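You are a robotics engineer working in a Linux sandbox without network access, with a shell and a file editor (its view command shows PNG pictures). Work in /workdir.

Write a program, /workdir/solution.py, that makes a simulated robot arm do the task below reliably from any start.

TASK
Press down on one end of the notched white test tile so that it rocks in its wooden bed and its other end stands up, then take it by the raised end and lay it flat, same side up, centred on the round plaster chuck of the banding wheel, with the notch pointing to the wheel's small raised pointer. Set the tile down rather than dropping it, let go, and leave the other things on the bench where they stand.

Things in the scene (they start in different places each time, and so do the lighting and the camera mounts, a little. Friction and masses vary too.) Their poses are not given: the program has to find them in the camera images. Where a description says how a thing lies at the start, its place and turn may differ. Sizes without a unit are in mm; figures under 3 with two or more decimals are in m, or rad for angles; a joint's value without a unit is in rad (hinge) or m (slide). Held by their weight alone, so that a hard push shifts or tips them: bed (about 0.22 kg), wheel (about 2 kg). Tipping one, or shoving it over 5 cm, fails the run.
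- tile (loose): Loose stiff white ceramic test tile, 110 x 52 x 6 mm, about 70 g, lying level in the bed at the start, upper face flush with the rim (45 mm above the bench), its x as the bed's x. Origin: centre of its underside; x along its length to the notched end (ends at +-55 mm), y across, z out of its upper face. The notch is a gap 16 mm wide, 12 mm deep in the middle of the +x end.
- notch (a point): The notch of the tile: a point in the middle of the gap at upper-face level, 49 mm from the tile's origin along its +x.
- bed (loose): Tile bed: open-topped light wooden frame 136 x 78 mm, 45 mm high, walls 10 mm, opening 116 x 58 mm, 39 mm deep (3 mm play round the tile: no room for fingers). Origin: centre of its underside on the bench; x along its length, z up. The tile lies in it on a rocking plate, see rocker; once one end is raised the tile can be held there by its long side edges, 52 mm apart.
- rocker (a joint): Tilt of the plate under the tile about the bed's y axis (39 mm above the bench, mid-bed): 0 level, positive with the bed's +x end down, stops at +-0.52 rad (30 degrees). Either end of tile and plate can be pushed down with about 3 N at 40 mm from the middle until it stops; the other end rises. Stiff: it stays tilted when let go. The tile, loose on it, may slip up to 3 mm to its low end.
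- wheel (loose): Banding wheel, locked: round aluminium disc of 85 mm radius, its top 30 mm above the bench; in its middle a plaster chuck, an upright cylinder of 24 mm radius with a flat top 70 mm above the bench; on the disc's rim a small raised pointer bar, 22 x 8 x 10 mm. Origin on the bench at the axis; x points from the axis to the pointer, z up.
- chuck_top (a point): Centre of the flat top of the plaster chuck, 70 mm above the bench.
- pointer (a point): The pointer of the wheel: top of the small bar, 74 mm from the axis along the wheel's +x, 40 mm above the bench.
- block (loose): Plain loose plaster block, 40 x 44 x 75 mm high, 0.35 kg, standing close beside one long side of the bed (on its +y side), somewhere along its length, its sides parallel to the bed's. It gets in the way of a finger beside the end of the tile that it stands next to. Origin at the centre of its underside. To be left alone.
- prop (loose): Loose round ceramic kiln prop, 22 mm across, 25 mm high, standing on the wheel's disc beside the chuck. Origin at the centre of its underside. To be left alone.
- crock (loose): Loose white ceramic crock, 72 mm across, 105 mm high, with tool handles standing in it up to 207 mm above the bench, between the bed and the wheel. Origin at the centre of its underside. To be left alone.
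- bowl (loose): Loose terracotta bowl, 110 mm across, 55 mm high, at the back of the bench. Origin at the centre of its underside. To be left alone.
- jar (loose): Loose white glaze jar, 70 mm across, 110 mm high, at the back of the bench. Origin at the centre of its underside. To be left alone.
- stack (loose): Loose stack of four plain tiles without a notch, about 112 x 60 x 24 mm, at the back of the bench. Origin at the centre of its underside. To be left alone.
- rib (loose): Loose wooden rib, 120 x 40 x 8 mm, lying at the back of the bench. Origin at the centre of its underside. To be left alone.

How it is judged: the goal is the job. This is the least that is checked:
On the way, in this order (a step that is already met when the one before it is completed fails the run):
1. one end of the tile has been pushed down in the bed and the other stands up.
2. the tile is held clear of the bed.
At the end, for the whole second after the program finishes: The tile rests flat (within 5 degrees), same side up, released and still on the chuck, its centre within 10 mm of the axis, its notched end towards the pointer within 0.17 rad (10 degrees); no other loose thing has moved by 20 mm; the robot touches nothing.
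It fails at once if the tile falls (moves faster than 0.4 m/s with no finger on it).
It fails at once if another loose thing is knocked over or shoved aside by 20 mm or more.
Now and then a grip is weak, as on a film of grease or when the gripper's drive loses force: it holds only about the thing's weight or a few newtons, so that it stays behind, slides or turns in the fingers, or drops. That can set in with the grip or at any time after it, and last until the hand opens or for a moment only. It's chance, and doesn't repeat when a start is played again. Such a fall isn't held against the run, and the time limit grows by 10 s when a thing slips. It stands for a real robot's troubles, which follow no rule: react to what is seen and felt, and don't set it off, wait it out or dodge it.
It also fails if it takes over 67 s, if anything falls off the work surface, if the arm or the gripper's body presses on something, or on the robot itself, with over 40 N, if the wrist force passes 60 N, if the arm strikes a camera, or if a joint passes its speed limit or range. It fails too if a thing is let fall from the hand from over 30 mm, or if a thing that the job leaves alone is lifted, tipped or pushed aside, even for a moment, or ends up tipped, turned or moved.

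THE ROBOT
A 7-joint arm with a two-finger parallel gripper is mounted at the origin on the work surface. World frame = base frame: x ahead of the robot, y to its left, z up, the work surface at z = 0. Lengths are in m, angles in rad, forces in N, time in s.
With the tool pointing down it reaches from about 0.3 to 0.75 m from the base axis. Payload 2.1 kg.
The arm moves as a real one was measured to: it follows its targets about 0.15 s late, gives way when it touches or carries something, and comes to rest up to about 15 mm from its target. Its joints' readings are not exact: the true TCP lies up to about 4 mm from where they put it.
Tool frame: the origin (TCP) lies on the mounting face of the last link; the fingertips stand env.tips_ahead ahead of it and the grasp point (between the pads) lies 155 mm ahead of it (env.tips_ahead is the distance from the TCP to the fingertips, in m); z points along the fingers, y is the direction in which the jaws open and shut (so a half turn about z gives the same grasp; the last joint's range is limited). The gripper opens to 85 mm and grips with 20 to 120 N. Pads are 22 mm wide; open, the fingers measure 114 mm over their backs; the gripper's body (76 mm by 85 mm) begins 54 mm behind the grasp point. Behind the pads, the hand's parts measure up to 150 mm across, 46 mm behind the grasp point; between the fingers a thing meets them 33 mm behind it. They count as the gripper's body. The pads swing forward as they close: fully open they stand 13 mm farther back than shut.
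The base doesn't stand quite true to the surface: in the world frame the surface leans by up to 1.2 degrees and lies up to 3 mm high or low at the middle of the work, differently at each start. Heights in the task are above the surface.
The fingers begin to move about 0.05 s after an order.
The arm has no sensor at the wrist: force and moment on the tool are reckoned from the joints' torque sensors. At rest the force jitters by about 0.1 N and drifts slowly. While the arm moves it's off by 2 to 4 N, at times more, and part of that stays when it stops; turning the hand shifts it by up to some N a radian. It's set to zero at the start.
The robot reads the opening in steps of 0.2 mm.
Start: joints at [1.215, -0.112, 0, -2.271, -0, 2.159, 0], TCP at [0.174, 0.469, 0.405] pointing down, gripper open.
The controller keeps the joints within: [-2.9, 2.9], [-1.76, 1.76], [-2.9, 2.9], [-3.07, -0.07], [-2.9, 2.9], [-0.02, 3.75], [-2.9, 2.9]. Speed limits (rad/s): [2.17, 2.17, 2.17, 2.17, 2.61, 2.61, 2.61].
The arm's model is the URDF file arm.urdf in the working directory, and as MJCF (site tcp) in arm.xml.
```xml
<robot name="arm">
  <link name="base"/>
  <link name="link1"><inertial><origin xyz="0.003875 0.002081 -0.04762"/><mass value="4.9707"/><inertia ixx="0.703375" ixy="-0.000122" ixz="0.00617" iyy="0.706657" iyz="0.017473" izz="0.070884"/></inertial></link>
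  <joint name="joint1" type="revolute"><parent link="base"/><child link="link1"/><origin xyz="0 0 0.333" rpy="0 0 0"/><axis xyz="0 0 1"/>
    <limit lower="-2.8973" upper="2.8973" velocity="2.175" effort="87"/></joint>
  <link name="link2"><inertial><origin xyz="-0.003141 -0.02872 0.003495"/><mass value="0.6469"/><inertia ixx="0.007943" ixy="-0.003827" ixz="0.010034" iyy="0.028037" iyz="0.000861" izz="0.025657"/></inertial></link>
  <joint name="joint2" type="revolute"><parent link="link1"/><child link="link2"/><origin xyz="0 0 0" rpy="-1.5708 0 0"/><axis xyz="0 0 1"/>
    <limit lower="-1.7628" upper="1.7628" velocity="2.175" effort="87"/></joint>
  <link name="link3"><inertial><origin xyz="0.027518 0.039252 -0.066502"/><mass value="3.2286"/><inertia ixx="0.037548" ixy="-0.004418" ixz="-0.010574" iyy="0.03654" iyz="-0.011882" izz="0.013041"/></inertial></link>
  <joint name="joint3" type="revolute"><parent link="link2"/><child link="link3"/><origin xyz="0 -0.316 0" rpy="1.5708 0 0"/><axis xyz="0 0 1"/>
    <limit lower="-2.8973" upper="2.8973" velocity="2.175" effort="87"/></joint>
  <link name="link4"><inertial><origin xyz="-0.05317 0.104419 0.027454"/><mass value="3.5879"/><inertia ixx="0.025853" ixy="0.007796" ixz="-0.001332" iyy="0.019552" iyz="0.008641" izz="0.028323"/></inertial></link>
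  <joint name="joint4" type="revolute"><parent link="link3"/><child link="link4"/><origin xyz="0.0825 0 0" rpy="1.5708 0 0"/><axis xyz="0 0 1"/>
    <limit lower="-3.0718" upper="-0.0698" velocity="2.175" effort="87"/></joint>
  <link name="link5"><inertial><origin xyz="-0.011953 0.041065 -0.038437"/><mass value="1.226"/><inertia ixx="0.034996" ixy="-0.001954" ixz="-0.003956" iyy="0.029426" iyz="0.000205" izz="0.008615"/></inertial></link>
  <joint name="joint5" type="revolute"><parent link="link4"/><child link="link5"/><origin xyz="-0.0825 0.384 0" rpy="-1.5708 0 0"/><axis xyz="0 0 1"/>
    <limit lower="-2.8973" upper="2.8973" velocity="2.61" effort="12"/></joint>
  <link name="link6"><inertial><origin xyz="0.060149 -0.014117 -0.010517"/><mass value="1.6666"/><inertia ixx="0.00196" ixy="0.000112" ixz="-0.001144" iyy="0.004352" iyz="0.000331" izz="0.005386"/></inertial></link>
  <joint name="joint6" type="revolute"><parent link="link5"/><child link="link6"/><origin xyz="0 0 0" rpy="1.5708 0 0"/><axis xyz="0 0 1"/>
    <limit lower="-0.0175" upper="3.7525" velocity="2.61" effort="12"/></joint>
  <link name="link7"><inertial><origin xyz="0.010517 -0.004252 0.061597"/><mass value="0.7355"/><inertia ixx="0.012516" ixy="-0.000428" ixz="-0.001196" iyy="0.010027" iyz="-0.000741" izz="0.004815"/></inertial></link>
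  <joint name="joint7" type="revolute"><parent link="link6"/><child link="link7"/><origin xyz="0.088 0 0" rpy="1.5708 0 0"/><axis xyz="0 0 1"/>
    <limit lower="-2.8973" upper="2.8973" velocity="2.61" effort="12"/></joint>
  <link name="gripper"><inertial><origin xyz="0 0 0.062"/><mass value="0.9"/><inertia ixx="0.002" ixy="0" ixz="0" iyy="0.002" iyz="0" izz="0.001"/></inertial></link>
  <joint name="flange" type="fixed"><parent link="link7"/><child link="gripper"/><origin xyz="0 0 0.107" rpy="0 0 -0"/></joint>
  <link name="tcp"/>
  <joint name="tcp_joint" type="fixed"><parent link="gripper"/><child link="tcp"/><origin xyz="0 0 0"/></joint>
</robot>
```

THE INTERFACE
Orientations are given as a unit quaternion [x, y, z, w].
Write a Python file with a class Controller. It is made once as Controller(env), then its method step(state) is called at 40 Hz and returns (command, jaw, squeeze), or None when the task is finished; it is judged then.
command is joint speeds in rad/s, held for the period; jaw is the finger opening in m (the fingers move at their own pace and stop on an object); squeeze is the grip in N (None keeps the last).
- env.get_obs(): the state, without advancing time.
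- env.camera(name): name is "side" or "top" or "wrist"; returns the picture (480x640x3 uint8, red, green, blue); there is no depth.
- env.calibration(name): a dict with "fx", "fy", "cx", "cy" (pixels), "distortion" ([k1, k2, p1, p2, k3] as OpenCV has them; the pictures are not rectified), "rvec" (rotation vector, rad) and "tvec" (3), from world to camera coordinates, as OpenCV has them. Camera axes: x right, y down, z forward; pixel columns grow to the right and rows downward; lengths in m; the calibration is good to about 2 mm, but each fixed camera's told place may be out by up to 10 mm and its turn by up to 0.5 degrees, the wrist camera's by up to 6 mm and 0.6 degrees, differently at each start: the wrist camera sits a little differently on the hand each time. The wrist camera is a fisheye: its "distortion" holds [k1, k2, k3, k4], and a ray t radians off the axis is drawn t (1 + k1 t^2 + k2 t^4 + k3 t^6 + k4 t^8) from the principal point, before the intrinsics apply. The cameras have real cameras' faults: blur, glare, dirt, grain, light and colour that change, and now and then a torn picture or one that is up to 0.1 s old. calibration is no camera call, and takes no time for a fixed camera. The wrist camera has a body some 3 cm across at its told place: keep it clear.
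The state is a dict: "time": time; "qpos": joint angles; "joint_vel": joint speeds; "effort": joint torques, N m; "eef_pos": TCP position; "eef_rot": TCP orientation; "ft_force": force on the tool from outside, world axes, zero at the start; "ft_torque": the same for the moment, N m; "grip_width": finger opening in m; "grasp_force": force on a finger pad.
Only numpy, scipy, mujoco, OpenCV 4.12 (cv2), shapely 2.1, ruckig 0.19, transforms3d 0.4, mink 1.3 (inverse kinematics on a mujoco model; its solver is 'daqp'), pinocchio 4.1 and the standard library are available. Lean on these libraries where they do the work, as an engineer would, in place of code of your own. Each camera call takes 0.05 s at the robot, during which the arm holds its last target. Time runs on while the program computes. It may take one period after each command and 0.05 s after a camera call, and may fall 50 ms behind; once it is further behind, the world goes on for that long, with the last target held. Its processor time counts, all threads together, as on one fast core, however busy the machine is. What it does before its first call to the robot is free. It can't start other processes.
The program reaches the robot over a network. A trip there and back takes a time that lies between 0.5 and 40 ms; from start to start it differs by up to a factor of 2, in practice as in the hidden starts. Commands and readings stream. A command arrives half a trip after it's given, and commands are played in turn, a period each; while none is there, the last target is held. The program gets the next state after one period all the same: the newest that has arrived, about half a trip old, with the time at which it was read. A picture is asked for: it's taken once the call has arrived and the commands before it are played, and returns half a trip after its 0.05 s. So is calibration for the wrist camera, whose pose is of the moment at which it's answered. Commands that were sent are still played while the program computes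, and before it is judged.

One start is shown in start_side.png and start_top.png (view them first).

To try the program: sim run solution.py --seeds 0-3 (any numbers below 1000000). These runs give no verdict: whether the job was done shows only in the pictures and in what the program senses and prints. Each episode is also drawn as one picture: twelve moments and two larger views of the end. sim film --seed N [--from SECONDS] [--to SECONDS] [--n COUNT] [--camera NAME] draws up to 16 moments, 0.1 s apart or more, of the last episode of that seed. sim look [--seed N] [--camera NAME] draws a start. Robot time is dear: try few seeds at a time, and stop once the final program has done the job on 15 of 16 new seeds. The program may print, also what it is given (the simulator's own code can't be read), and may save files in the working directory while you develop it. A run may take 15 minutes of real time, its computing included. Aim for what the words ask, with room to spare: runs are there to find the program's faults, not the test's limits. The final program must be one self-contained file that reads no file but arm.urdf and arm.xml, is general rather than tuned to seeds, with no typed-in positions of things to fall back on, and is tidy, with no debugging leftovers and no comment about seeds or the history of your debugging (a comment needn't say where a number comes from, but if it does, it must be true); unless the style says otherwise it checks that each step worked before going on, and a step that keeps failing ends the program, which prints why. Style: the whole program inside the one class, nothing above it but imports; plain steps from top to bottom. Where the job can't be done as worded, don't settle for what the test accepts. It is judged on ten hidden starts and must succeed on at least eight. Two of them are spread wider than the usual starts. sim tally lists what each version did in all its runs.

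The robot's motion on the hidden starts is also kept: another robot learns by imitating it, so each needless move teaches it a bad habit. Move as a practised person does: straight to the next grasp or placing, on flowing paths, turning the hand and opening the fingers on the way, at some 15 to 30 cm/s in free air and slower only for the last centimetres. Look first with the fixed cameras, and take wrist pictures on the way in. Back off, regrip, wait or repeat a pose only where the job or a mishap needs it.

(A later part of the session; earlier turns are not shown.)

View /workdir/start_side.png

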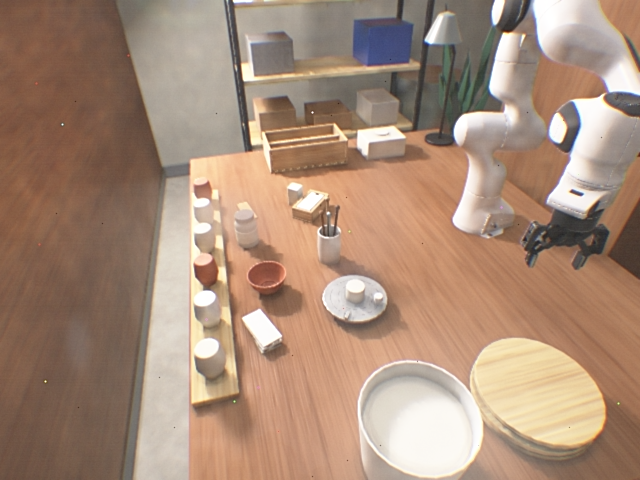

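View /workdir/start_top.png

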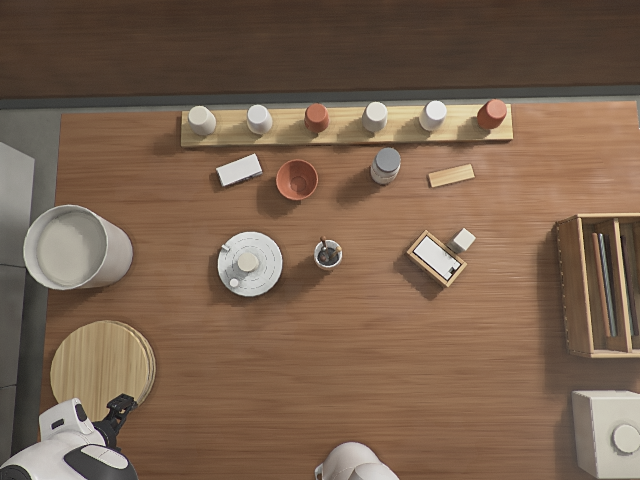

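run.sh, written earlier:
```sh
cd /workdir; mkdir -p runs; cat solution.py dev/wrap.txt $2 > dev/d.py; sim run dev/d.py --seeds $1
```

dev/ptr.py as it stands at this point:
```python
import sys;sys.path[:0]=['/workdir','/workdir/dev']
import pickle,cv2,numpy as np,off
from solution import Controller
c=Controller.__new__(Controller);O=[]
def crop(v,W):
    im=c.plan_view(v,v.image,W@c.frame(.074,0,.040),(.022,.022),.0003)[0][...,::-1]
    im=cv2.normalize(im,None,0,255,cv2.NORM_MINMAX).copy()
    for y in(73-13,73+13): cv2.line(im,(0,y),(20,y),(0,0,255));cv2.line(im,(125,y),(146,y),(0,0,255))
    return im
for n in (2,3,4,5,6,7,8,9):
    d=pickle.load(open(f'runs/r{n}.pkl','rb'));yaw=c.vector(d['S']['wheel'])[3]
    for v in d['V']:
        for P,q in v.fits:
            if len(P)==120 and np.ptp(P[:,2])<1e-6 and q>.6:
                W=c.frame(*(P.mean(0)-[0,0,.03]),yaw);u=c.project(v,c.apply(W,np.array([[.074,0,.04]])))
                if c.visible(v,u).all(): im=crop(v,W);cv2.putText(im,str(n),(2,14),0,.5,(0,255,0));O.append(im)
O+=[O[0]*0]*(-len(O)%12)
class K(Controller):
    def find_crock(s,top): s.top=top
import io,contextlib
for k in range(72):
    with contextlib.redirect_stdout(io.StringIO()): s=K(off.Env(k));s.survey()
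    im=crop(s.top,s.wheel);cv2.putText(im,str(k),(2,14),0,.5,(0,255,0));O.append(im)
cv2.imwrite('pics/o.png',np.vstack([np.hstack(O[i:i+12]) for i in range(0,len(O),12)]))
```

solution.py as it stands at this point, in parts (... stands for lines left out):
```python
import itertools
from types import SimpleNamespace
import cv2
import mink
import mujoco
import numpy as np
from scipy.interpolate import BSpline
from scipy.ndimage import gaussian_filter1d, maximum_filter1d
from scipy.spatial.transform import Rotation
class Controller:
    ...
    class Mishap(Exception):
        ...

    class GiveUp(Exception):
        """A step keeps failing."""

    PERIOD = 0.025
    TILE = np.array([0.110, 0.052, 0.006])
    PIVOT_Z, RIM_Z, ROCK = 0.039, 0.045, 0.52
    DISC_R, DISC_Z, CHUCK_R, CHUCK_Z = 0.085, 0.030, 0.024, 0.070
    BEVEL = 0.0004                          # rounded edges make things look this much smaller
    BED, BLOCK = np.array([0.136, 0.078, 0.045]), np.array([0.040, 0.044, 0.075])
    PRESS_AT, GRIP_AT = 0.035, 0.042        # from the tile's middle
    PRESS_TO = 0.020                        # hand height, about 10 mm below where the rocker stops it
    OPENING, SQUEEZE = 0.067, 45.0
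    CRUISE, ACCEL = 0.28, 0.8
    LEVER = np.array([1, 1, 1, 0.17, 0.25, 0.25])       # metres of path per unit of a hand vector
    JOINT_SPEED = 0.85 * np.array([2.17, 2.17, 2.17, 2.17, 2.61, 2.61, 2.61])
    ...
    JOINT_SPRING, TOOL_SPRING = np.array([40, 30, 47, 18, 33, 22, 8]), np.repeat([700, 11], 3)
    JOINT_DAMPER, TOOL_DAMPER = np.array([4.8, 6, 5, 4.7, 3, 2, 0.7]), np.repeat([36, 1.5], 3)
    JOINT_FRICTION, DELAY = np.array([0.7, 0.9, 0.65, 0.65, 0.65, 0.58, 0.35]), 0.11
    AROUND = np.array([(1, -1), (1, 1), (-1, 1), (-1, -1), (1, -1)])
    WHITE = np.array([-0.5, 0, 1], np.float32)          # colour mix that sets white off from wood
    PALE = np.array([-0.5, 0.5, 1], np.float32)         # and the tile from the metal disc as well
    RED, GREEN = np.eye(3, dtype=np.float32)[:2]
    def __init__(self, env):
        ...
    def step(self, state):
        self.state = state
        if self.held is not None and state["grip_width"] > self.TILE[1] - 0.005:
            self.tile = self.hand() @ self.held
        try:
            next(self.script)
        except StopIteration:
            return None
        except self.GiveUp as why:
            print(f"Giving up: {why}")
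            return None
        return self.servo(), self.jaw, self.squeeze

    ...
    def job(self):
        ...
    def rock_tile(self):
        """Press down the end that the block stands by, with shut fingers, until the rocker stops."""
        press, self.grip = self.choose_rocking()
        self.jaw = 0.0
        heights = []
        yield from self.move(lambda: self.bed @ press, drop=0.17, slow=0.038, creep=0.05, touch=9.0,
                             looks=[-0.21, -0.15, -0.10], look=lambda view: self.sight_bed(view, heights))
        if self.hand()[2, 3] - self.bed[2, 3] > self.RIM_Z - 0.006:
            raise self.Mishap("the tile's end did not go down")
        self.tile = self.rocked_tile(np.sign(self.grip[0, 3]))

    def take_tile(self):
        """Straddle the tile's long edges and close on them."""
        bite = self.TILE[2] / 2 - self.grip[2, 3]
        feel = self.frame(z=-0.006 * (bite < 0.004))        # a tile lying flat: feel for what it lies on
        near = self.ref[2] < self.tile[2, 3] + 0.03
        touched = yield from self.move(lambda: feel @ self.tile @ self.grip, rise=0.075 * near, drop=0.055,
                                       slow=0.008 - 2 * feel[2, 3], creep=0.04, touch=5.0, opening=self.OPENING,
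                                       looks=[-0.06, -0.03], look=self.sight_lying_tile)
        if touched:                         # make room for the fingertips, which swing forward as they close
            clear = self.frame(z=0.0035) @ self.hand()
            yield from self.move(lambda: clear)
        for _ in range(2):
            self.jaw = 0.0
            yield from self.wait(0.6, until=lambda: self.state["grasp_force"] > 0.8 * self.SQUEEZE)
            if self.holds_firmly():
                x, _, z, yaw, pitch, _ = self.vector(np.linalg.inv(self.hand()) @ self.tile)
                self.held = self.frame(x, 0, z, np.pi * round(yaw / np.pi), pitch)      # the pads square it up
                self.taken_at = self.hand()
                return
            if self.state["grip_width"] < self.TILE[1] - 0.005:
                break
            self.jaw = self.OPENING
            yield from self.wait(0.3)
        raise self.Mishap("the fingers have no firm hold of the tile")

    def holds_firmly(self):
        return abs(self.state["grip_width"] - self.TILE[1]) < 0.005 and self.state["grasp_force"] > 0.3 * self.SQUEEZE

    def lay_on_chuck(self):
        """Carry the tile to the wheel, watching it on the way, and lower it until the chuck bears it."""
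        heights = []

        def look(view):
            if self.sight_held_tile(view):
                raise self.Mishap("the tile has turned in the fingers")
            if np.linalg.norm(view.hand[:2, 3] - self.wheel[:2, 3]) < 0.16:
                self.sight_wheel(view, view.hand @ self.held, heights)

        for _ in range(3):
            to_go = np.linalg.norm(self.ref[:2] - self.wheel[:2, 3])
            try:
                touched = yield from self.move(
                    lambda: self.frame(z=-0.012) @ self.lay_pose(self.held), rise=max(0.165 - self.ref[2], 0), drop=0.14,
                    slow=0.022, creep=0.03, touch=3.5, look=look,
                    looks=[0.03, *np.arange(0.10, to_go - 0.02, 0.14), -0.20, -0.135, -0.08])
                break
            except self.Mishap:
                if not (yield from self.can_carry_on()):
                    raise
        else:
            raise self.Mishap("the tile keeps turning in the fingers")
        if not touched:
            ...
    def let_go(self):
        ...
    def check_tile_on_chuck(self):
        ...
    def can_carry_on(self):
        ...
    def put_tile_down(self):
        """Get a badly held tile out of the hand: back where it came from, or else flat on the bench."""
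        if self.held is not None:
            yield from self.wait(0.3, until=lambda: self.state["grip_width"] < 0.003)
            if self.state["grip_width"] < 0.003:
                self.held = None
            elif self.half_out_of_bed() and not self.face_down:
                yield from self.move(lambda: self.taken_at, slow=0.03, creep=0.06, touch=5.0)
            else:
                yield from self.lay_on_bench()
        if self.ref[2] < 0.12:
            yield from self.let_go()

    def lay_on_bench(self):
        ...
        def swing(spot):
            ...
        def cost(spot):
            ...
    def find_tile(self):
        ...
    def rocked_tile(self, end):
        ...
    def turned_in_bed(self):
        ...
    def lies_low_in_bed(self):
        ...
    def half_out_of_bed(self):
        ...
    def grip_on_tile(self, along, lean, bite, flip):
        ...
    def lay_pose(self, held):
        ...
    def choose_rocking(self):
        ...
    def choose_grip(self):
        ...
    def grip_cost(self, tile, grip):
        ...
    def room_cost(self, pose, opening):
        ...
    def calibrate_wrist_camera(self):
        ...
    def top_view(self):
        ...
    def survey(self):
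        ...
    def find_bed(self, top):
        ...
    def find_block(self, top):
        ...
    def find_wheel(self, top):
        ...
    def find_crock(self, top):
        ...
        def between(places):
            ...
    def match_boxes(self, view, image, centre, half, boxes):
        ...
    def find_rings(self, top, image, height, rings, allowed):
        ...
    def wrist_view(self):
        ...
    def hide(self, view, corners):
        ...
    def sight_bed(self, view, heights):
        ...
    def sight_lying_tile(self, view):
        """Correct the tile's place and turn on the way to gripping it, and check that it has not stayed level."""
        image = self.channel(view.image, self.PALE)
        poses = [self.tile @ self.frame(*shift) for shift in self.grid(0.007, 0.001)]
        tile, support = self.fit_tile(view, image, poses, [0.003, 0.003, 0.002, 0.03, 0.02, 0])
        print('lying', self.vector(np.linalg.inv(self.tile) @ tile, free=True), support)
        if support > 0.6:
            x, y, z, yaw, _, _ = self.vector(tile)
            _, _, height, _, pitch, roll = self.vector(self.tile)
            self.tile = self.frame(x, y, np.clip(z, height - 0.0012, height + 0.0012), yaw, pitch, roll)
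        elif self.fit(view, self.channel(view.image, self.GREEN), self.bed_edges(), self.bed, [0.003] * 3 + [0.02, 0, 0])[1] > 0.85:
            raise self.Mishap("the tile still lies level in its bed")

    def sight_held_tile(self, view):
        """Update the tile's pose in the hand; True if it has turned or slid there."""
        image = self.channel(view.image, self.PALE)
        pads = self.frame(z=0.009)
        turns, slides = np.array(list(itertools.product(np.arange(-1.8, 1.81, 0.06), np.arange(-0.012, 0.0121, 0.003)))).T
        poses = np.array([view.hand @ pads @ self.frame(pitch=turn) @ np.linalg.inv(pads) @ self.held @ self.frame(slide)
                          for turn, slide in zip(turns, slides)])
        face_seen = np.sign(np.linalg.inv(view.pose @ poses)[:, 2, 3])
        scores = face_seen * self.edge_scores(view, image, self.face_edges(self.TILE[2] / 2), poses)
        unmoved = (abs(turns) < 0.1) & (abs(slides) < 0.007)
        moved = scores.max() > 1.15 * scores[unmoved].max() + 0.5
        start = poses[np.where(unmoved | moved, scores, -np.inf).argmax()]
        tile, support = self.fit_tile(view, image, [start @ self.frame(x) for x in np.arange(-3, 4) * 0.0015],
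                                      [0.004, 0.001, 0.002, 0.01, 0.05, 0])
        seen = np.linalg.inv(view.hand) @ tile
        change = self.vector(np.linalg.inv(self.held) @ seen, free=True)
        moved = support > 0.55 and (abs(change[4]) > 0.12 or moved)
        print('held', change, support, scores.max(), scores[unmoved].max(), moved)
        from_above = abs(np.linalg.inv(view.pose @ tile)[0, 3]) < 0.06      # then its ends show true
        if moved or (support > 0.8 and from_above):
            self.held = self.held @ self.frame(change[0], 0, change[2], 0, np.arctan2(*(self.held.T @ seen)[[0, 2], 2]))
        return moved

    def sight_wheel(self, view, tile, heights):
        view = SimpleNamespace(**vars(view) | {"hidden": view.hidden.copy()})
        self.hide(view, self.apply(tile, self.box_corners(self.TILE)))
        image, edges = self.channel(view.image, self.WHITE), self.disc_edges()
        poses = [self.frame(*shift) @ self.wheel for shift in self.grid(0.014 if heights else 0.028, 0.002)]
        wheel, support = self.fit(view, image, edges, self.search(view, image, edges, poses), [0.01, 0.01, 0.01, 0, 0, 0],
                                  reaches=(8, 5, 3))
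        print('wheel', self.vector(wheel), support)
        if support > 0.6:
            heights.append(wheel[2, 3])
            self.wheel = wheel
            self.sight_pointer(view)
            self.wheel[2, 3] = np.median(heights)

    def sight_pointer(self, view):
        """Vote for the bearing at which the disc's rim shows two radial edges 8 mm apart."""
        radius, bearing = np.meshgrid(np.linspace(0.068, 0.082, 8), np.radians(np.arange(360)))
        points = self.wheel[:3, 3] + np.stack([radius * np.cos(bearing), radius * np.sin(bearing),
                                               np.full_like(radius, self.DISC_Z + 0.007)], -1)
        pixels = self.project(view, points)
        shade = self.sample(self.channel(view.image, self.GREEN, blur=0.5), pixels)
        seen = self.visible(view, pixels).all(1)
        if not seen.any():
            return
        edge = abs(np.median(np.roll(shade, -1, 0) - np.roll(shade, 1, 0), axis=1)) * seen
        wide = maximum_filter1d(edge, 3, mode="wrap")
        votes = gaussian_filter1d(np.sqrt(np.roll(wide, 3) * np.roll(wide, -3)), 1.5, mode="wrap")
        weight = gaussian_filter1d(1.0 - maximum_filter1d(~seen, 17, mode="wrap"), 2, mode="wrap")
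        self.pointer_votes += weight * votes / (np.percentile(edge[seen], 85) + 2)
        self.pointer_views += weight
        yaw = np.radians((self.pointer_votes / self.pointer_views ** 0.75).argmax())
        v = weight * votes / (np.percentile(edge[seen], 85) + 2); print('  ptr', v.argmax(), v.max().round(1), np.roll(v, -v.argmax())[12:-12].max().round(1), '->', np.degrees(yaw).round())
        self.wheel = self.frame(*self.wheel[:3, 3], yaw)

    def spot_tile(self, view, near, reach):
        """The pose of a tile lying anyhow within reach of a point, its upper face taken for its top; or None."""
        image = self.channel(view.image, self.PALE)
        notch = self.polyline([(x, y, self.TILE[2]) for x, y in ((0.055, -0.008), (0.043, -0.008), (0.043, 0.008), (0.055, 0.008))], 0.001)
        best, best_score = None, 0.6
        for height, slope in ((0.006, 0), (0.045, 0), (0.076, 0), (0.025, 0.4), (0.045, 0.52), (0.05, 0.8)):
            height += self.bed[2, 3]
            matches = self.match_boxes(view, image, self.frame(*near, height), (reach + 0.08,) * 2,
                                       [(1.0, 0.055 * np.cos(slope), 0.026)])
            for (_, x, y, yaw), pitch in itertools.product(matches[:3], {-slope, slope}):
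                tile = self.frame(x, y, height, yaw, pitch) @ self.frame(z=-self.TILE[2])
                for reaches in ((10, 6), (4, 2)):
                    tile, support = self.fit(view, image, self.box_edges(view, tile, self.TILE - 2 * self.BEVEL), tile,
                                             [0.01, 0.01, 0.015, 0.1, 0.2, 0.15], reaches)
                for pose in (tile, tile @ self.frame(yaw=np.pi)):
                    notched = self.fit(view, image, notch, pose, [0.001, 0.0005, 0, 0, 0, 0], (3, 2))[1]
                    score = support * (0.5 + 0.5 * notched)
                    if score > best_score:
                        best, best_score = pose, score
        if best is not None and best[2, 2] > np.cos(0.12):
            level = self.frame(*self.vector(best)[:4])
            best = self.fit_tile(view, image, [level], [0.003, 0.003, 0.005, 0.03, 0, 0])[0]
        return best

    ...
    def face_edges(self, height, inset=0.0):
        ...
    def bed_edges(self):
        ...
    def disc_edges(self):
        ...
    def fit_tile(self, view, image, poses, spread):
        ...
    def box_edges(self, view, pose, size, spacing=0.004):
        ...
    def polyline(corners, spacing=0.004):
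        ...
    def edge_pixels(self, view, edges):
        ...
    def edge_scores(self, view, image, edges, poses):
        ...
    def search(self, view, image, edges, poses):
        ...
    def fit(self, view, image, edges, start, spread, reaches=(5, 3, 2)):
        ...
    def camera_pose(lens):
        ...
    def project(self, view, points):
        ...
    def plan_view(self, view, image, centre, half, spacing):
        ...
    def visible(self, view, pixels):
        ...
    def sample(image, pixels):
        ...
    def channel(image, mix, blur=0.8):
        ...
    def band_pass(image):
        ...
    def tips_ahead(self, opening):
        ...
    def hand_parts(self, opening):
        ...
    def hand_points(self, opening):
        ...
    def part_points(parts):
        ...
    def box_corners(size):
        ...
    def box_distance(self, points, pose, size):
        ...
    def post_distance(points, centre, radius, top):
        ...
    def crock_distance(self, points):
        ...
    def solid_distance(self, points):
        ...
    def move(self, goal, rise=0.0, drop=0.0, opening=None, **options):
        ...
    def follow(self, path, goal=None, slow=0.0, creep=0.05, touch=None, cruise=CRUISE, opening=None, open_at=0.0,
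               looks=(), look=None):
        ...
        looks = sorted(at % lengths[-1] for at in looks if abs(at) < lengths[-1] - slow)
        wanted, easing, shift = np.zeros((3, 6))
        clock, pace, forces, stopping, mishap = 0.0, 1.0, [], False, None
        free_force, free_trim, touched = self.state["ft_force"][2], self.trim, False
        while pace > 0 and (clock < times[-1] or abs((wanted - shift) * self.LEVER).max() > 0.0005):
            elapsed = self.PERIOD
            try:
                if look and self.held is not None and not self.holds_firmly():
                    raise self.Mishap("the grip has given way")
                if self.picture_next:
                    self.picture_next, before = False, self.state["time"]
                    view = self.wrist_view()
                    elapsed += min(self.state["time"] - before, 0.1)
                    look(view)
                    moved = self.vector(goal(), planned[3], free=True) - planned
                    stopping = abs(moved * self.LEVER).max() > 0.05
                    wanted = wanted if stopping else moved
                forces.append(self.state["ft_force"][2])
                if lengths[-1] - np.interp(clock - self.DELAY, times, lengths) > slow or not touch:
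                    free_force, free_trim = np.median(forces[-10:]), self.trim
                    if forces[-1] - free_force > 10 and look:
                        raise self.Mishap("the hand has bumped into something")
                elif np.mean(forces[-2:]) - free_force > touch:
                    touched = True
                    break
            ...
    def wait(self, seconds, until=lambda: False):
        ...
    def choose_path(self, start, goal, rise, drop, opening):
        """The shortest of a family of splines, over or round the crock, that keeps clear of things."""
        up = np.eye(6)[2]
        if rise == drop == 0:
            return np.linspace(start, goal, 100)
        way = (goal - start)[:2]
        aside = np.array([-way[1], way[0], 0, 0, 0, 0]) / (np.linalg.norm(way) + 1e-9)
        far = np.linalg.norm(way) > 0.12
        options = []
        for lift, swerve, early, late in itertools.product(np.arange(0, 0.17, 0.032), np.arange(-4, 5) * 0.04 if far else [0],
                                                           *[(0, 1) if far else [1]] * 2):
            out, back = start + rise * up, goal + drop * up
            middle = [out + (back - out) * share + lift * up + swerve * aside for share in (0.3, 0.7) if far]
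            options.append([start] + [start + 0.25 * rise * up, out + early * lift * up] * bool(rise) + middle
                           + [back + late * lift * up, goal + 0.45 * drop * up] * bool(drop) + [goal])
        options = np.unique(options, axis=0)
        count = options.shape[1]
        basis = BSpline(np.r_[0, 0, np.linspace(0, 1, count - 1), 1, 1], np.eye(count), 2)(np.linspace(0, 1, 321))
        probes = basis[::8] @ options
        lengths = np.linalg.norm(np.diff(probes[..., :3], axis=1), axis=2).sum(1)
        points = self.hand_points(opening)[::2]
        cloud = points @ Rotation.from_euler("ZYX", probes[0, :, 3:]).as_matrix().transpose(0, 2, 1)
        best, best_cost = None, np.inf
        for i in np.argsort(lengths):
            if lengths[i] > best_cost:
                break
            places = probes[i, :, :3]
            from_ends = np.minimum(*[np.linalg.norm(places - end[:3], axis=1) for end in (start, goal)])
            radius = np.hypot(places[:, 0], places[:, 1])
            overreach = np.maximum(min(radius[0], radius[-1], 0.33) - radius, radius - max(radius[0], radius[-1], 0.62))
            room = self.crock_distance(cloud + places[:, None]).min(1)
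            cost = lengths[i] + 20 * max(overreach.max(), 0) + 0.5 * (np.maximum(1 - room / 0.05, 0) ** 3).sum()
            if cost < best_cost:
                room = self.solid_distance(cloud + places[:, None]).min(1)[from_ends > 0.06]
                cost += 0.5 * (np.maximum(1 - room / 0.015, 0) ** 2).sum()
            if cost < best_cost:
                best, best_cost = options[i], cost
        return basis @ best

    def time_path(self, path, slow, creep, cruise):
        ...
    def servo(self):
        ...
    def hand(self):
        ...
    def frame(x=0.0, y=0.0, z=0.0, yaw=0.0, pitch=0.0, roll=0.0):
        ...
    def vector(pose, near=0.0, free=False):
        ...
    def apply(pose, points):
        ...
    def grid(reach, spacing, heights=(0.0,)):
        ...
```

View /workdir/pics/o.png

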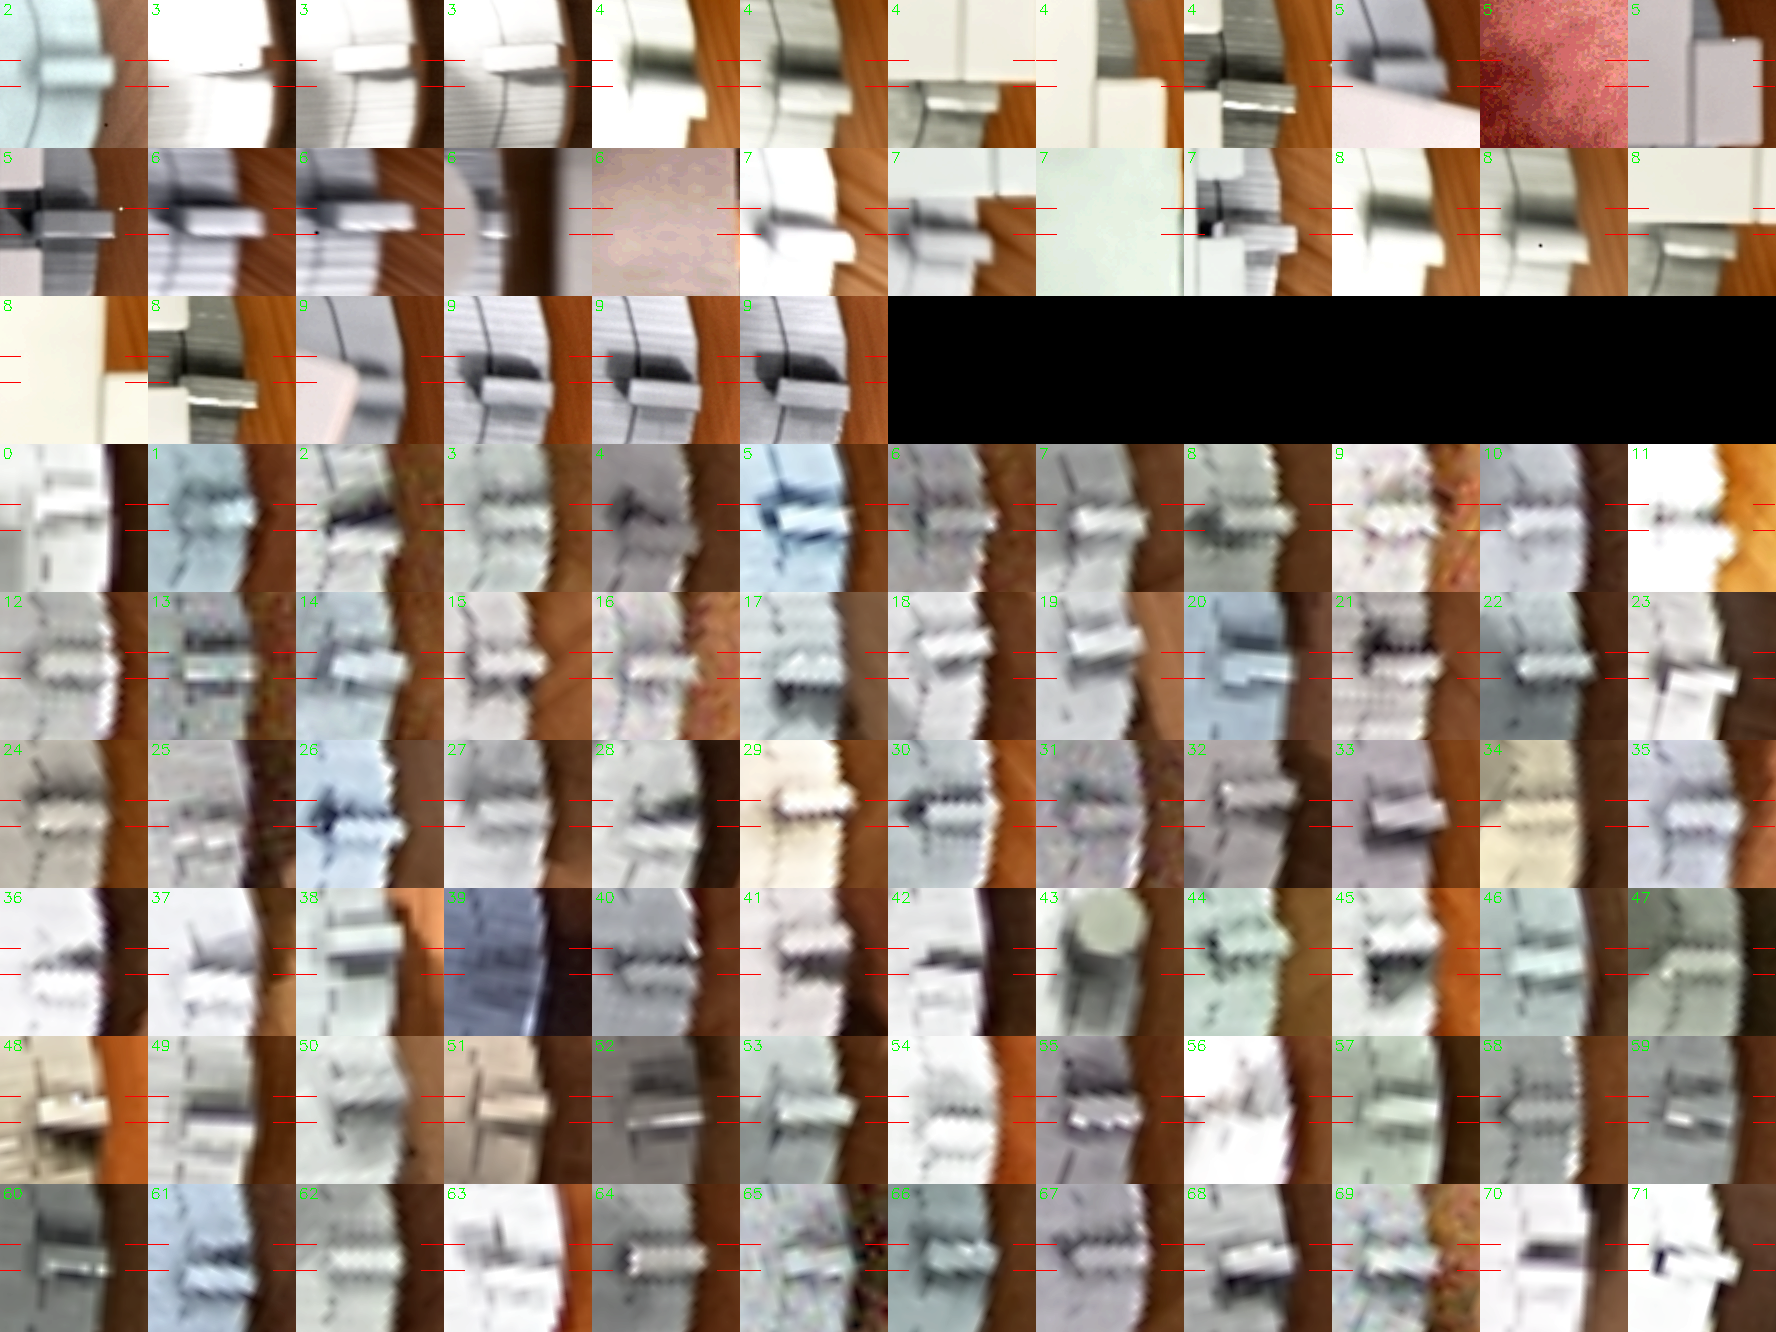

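```bash
cd /workdir; python - <<'E'
s=open('solution.py').read()
def between(a,b,new):
    global s
    i=s.index(a);j=s.index(b,i);s=s[:i]+new+s[j:]
def rep(a,b):
    global s
    assert a in s,a
    s=s.replace(a,b)
between("    def sight_pointer(","    def spot_tile",'''    def sight_pointer(self, view):
        """Vote, degree by degree round the disc's rim, for a bright bar between two radial edges."""
        radius, bearing = np.meshgrid(np.linspace(0.066, 0.084, 10), np.radians(np.arange(360)))
        points = self.wheel[:3, 3] + np.stack([radius * np.cos(bearing), radius * np.sin(bearing),
                                               np.full_like(radius, self.POINTER_Z)], -1)
        pixels = self.project(view, points)
        seen = self.visible(view, pixels).all(1)
        if not seen.any():
            return
        shade = self.sample(self.channel(view.image, self.PALE, blur=0.5), pixels)
        slope = np.roll(shade, -1, 0) - np.roll(shade, 1, 0)
        along, tip = np.median(slope, axis=1), slope[:, -2:].mean(1)

        def paired(rise, fall):
            rise, fall = (maximum_filter1d(np.maximum(edge, 0), 2, mode="wrap") for edge in (rise, fall))
            return np.sqrt(np.roll(rise, 3) * np.roll(fall, -4))

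        # Any two edges count a little, since the bar's shadow may be all that shows in glare.
        votes = paired(along, -along) + 0.4 * paired(tip, -tip) + 0.3 * paired(abs(along), abs(along))
        votes = gaussian_filter1d(votes, 1, mode="wrap") / (np.percentile(abs(along[seen]), 85) + 2)
        weight = gaussian_filter1d(1.0 - maximum_filter1d(~seen, 17, mode="wrap"), 2, mode="wrap")
        self.pointer_votes += weight * votes
        self.pointer_views += weight
        yaw = np.radians((self.pointer_votes / self.pointer_views ** 0.75).argmax())
        v = weight * votes; print('  ptr', v.argmax(), v.max().round(1), np.roll(v, -v.argmax())[12:-12].max().round(1), '->', np.degrees(yaw).round())
        self.wheel = self.frame(*self.wheel[:3, 3], yaw)

''')
rep("DISC_R, DISC_Z, CHUCK_R, CHUCK_Z = 0.085, 0.030, 0.024, 0.070","DISC_R, DISC_Z, POINTER_Z, CHUCK_R, CHUCK_Z = 0.085, 0.030, 0.040, 0.024, 0.070")
rep("""            yield from self.wait(0.3, until=lambda: self.state["grip_width"] < 0.003)
""","""            yield from self.wait(0.7, until=lambda: not 0.003 < self.state["grip_width"] < self.TILE[1] - 0.005)
""")
rep("""            cost = lengths[i] + 20 * max(overreach.max(), 0) + 0.5 * (np.maximum(1 - room / 0.05, 0) ** 3).sum()
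            if cost < best_cost:
                room = self.solid_distance(cloud + places[:, None]).min(1)[from_ends > 0.06]
                cost += 0.5 * (np.maximum(1 - room / 0.015, 0) ** 2).sum()
""","""            stride = np.linalg.norm(np.gradient(places, axis=0), axis=1)
            cost = lengths[i] + 20 * max(overreach.max(), 0) + 35 * stride @ np.maximum(1 - room / 0.05, 0) ** 3
            if cost < best_cost:
                room = self.solid_distance(cloud + places[:, None]).min(1)
                cost += 35 * (stride * (from_ends > 0.06)) @ np.maximum(1 - room / 0.015, 0) ** 2
""")
rep("itertools.product(np.arange(0, 0.17, 0.032), np.arange(-4, 5) * 0.04 if far else [0],","itertools.product(np.arange(0, 0.17 if far else 0.07, 0.032), np.arange(-4, 5) * 0.04 if far else [0],")
open('solution.py','w').write(s)
s=open('dev/ptr.py').read()
s=s.replace("if c.visible(v,u).all(): im=crop(v,W);","if c.visible(v,u).all() and (v.held is None or not c.hide(v,c.apply(v.hand@v.held,c.box_corners(c.TILE)))) and c.visible(v,u).all(): c.wheel=W;c.pointer_votes=np.zeros(360);c.pointer_views=np.zeros(360)+1e-3;print(n,end='');c.sight_pointer(v);im=crop(v,c.wheel);")
s=s.replace("    im=crop(s.top","    V=s.pointer_votes;m=np.roll(V,-V.argmax())[12:-12].max();V.max()<1.7*m and print(k,V.max(),m)\n    im=crop(s.top")
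open('dev/ptr.py','w').write(s)
E
python dev/ptr.py
```

View /workdir/pics/o.png

```text
2  ptr 328 7.1 0.6 -> 328.0
3  ptr 218 1.8 1.8 -> 218.0
3  ptr 82 6.8 1.1 -> 82.0
3  ptr 92 4.5 1.1 -> 92.0
4  ptr 200 4.3 2.0 -> 200.0
4  ptr 199 10.6 1.7 -> 199.0
4  ptr 199 15.9 1.4 -> 199.0
5  ptr 185 1.0 0.6 -> 194.0
5  ptr 196 11.6 1.2 -> 196.0
6  ptr 236 14.6 1.5 -> 236.0
6  ptr 235 15.8 2.7 -> 235.0
6  ptr 310 3.7 1.7 -> 310.0
7  ptr 244 9.2 2.5 -> 244.0
7  ptr 246 3.6 1.0 -> 245.0
7  ptr 243 9.6 1.0 -> 243.0
8  ptr 200 6.2 1.8 -> 200.0
8  ptr 200 9.6 1.1 -> 200.0
8  ptr 199 16.9 1.4 -> 199.0
9  ptr 195 7.5 1.8 -> 195.0
9  ptr 196 6.5 1.8 -> 196.0
9  ptr 196 7.4 2.8 -> 196.0
25 3.307380437850952 1.9461181163787842
39 1.3601906299591064 1.226216197013855
42 6.007957458496094 4.4345831871032715
47 4.695580005645752 3.3215432167053223
63 3.2036044597625732 3.0811033248901367
```

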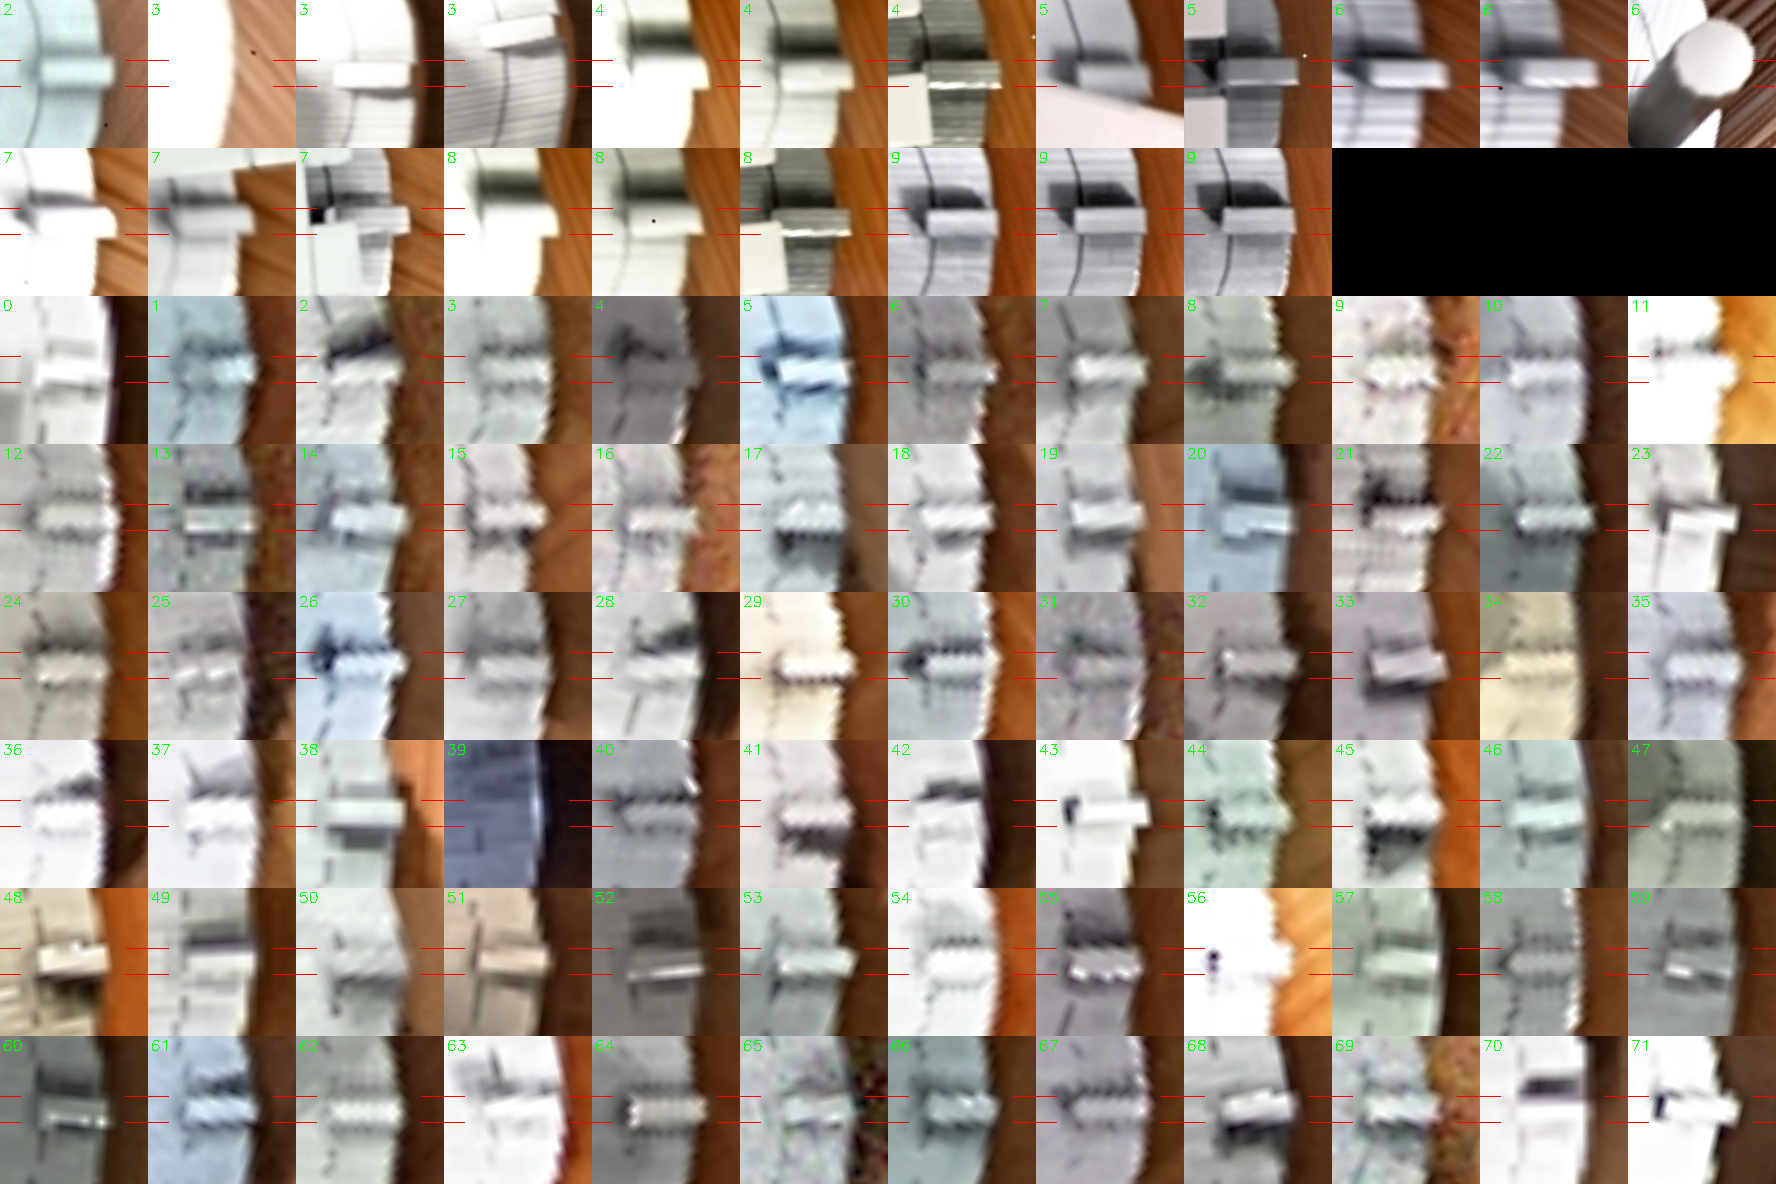

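```bash
cd /workdir; python - <<'E'
s=open('solution.py').read()
def between(a,b,new):
    global s
    i=s.index(a);j=s.index(b,i);s=s[:i]+new+s[j:]
def rep(a,b):
    global s
    assert a in s,a
    s=s.replace(a,b)
rep("""        self.pointer_votes += weight * votes
        self.pointer_views += weight
        yaw = np.radians((self.pointer_votes / self.pointer_views ** 0.75).argmax())""","""        self.pointer_votes += weight * votes ** 2
        self.pointer_views += weight
        yaw = np.radians((self.pointer_votes / (self.pointer_views + 0.5)).argmax())""")
rep("""            self.wheel = wheel
""","""            self.wheel = wheel
            self.hide(view, self.apply(wheel, self.box_corners((0.045, 0.045, self.CHUCK_Z))))
""")
between("        from_above = abs(np","        return moved","""        ends_show = abs(np.linalg.inv(view.pose @ tile)[0, 3]) < 0.06 and not self.half_out_of_bed()
        if moved or (support > 0.75 and ends_show):
            turn = np.arctan2(*(self.held.T @ seen)[[0, 2], 2])
            self.held = self.held @ self.frame(*np.array([change[0], 0, change[2], 0, turn]) * (1 if moved else 0.6))
""")
rep("""            self.tile = self.frame(x, y, np.clip(z, height - 0.0012, height + 0.0012), yaw, pitch, roll)""",
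"""            leeway = 0.0012 if self.box_distance(tile[:3, 3], self.bed, self.BED) < 0 else 0.004
            self.tile = self.frame(x, y, np.clip(z, height - leeway, height + leeway), yaw, pitch, roll)""")
rep("feel = self.frame(z=-0.006 * (bite < 0.004))","feel = self.frame(z=-0.008 * (bite < 0.004))")
rep("""                touched = yield from self.move(
                    lambda: self.frame(z=-0.012)""","""                yield from self.move(
                    lambda: self.frame(z=-0.012)""")
rep("""                break
            except self.Mishap:
                if not (yield from self.can_carry_on()):
                    raise
        else:
            raise self.Mishap("the tile keeps turning in the fingers")
        if not touched:
            raise self.Mishap("the tile did not meet the chuck")
""","""                return
            except self.Mishap:
                if not (yield from self.can_carry_on()):
                    raise
        raise self.Mishap("the tile keeps turning in the fingers")
""")
rep("""                if look and self.held is not None and not self.holds_firmly():
""","""                to_go = lengths[-1] - np.interp(clock - self.DELAY, times, lengths)
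                if look and self.held is not None and not (self.holds_firmly() or to_go < 0.045 and self.holds_at_all()):
""")
rep("if lengths[-1] - np.interp(clock - self.DELAY, times, lengths) > slow or not touch:","if to_go > slow or not touch:")
rep("""    def holds_firmly(self):
        return abs(self.state["grip_width"] - self.TILE[1]) < 0.005 and self.state["grasp_force"] > 0.3 * self.SQUEEZE
""","""    def holds_at_all(self):
        return abs(self.state["grip_width"] - self.TILE[1]) < 0.005

    def holds_firmly(self):
        return self.holds_at_all() and self.state["grasp_force"] > 0.3 * self.SQUEEZE
""")
rep("""if self.held is not None and state["grip_width"] > self.TILE[1] - 0.005:""","if self.held is not None and self.holds_at_all():")
rep("""until=lambda: not 0.003 < self.state["grip_width"] < self.TILE[1] - 0.005)""","""until=lambda: self.holds_at_all() or self.state["grip_width"] < 0.003)""")
open('solution.py','w').write(s)
E
echo "0.05193,1.2,9,0" > dev/mode; sh dev/run.sh 6 dev/inj.txt;  echo "0.05193,1.2,0.7,1" > dev/mode; sh dev/run.sh 7-8 dev/inj.txt
```

```text
seed 6: ran (24.68 s, 0.75 s of it while the program computed)
  peaks (forces smoothed over 0.04 s; joint_speed as a share of its limit): {'wrist_N': 18.93, 'joint_speed': 0.65}
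  printed:
      ptr 299 6.3 1.8 -> 299.0
    bed [ 0.6073  0.3072  0.0059 -0.7977  0.      0.    ] 0.8571428571428571
    bed [ 0.6073  0.3078  0.0055 -0.8019  0.      0.    ] 0.9574468085106383
    bed [ 0.6065  0.3081  0.0055 -0.8047  0.      0.    ] 0.9726027397260274
    lying [ 0.0005  0.0017 -0.0008  0.0003  0.0005  0.    ] 1.0
    lying [ 0.     -0.0005 -0.0006 -0.0011  0.0023 -0.    ] 1.0
    held [ 0.0009  0.0007 -0.0011  0.001   0.0327  0.0001] 1.0 5.552896433863147 4.987537384033203 False
    held [-0.0002  0.001  -0.0004  0.0063 -0.0171 -0.    ] 0.935064935064935 6.224205017089844 6.224205017089844 False
    8.5 s: the grip has given way
    found [ 0.4473  0.2445  0.0114 -0.8642  0.      0.    ] False
    lying [-0.0014 -0.0002 -0.0012  0.0026  0.0031  0.    ] 1.0
    lying [-0.0003  0.0001 -0.0017 -0.0004  0.002   0.    ] 1.0
    held [ 0.0003  0.001  -0.0007  0.0088  0.015   0.0005] 0.9493670886075949 5.772294044494629 5.772294044494629 False
    held [ 0.0002  0.0012  0.001   0.0127 -0.0122 -0.    ] 1.0 5.56837272644043 5.56837272644043 False
    held [ 0.0001  0.0014  0.0009  0.0117 -0.0102 -0.    ] 0.9873417721518988 5.1790876388549805 5.1790876388549805 False
    held [ 0.0003  0.0013 -0.0001  0.0077  0.0131  0.0005] 0.9367088607594937 4.8603949546813965 4.8603949546813965 False
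    held [ 0.0005  0.0011 -0.0003  0.0036  0.0243  0.0002] 0.7974683544303798 4.511902809143066 4.511902809143066 False
    wheel [ 0.5143 -0.1559  0.0019 -1.0647  0.      0.    ] 1.0
      ptr 80 1.4 1.2 -> 299.0
    held [ 0.0003  0.0002 -0.0018 -0.0023  0.0452 -0.0001] 0.575 4.38373327255249 4.38373327255249 False
    wheel [ 0.5166 -0.1583  0.0038 -1.0647  0.      0.    ] 0.958904109589041
      ptr 44 1.9 1.0 -> 299.0
    held [ 0.0002  0.0002 -0.002  -0.0013  0.0467 -0.0001] 0.5625 3.87339448928833 3.87339448928833 False
    wheel [ 0.5162 -0.1565  0.0032 -1.0647  0.      0.    ] 0.9487179487179487
      ptr 45 1.7 1.4 -> 299.0
    wheel [ 0.5157 -0.1562  0.0028 -1.0647  0.      0.    ] 0.9391304347826087
      ptr 299 7.5 1.8 -> 299.0
    final [0.0011 0.0024 0.0033 0.02   0.     0.    ] 0.9494949494949495
    log 10
seed 6 drawn, picture: /workdir/pics/film_13_6.png
1 run
seed 7: ran (29.27 s, 1.43 s of it while the program computed)
  peaks (forces smoothed over 0.04 s; joint_speed as a share of its limit): {'wrist_N': 25.79, 'joint_speed': 0.69}
  printed:
      ptr 115 9.5 1.2 -> 115.0
    bed [ 0.5514 -0.3037  0.0002 -1.7295  0.      0.    ] 1.0
    bed [ 0.5522 -0.3047 -0.0016 -1.7279  0.      0.    ] 0.9175257731958762
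    bed [ 0.5519 -0.303  -0.002  -1.7334  0.      0.    ] 0.9855072463768116
    lying [-0.0014  0.002  -0.0005  0.0059  0.0003  0.    ] 0.9545454545454546
    lying [ 0.0006 -0.0001 -0.0007  0.      0.0006  0.    ] 0.9545454545454546
    held [-0.0018  0.0005 -0.0022 -0.0002  0.0427 -0.    ] 0.8571428571428571 5.9402923583984375 5.9402923583984375 False
    held [ 0.0018  0.0006 -0.0011 -0.0017  0.0263 -0.0001] 0.8461538461538461 5.562259096087831 5.562259096087831 False
    held [-0.0003  0.001   0.0013  0.004   0.0024 -0.    ] 0.8888888888888888 5.475411891937256 5.475411891937256 False
    held [-0.0114  0.0009 -0.0276  0.002   0.7276  0.0013] 0.9102564102564102 5.9351487159729 2.6568455696105957 True
    held [ 0.0024  0.0009 -0.0082  0.0006  0.1699  0.0001] 0.8727272727272727 5.841793733484605 3.436285347774111 True
    10.3 s: the tile has turned in the fingers
    found [ 0.4142  0.0768  0.0087 -2.6894  0.      0.    ] False
    lying [ 0.0009 -0.003  -0.0024  0.0064 -0.0091  0.    ] 1.0
    lying [-0.0006 -0.0005 -0.0012 -0.0005  0.0034  0.    ] 1.0
    held [ 0.0004  0.0003 -0.0053  0.0016 -0.105  -0.0002] 0.7920792079207921 5.6100905282156805 4.262952070969802 True
    held [ 0.0023  0.0003 -0.0004  0.0011  0.005  -0.    ] 0.8 5.1622821262904575 5.1622821262904575 False
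    held [-0.0018  0.0001 -0.0001  0.0012  0.0104  0.    ] 0.8316831683168316 4.945709228515625 4.945709228515625 False
    held [ 0.0024  0.0002 -0.0002  0.0009  0.0051 -0.    ] 0.8571428571428571 4.48713629586356 4.48713629586356 False
    held [ 0.0009  0.0007  0.0015 -0.0004  0.0557 -0.    ] 0.8 4.391485486711774 4.391485486711774 False
    held [ 0.      0.0002 -0.0003  0.0008  0.0098 -0.    ] 0.9142857142857143 4.248030798775809 4.248030798775809 False
    wheel [0.54   0.3465 0.0089 2.0071 0.     0.    ] 0.9895833333333334
      ptr 115 10.3 0.5 -> 115.0
    held [-0.      0.0002 -0.0003  0.0009  0.0104 -0.    ] 0.9142857142857143 4.082699911934989 4.082699911934989 False
    wheel [0.5412 0.3473 0.0098 2.0071 0.     0.    ] 1.0
      ptr 115 7.7 0.7 -> 115.0
    held [ 0.0003  0.0003 -0.0003  0.0007  0.0017 -0.    ] 0.8571428571428571 4.076183046613421 4.076183046613421 False
    wheel [0.5404 0.3471 0.0084 2.0071 0.     0.    ] 0.9746835443037974
      ptr 116 7.4 0.5 -> 115.0
    wheel [0.5402 0.3472 0.0086 2.0071 0.     0.    ] 0.9456521739130435
      ptr 116 2.8 0.9 -> 115.0
    final [-0.0046  0.0025  0.0007  0.0001  0.      0.    ] 0.31683168316831684
    The tile was set down on the chuck, but the last picture is too poor to confirm it.
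    log 12
seed 8: ran (13.54 s, 0.35 s of it while the program computed)
  peaks (forces smoothed over 0.04 s; joint_speed as a share of its limit): {'wrist_N': 14.44, 'joint_speed': 0.48}
  printed:
      ptr 314 9.5 2.0 -> 314.0
    bed [0.4891 0.2093 0.0043 1.8032 0.     0.    ] 1.0
    bed [0.4897 0.2099 0.0026 1.7944 0.     0.    ] 1.0
    bed [0.4896 0.2111 0.0024 1.7932 0.     0.    ] 1.0
    lying [-0.0043 -0.002   0.0009 -0.0018 -0.0046 -0.    ] 1.0
    lying [-0.0004  0.0002  0.0002  0.0008 -0.0039  0.    ] 1.0
    held [-0.0002 -0.0003 -0.0014  0.0016 -0.0297 -0.0001] 1.0 6.079424101730873 5.528557777404785 False
    held [-0.0007 -0.0006 -0.0001  0.0048 -0.0139  0.    ] 0.9074074074074074 7.398983001708984 7.398983001708984 False
    held [ 0.001  -0.0007 -0.0009  0.0047 -0.0177 -0.0003] 0.935064935064935 6.064087390899658 6.064087390899658 False
    held [ 0.001  -0.0009  0.0012  0.009  -0.0085  0.    ] 0.9090909090909091 6.599522113800049 6.599522113800049 False
    held [ 0.0004 -0.0009  0.0005  0.007   0.012  -0.    ] 0.8552631578947368 5.0458807945251465 5.0458807945251465 False
    wheel [ 0.5652 -0.2281  0.0035 -0.8029  0.      0.    ] 1.0
      ptr 170 1.4 1.0 -> 314.0
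    held [ 0.0002 -0.0008  0.0003  0.0072 -0.0016  0.    ] 0.6973684210526315 4.556843419228831 4.556843419228831 False
    wheel [ 0.5661 -0.229   0.0019 -0.8029  0.      0.    ] 1.0
      ptr 259 1.6 1.2 -> 314.0
    held [-0.0006 -0.0003 -0.002   0.0034  0.0024 -0.    ] 0.42105263157894735 2.2962129654422885 2.2962129654422885 False
    wheel [ 0.5658 -0.2274  0.001  -0.8029  0.      0.    ] 0.9841269841269841
      ptr 261 1.5 1.0 -> 314.0
    wheel [ 0.5654 -0.2271  0.0005 -0.8029  0.      0.    ] 0.9824561403508771
      ptr 42 1.0 1.0 -> 314.0
    final [ 0.0009 -0.0018  0.0033  0.0162  0.      0.    ] 0.9797979797979798
    log 11
seed 7 drawn, picture: /workdir/pics/film_15_7.png
seed 8 drawn, picture: /workdir/pics/film_15_8.png
2 run
```

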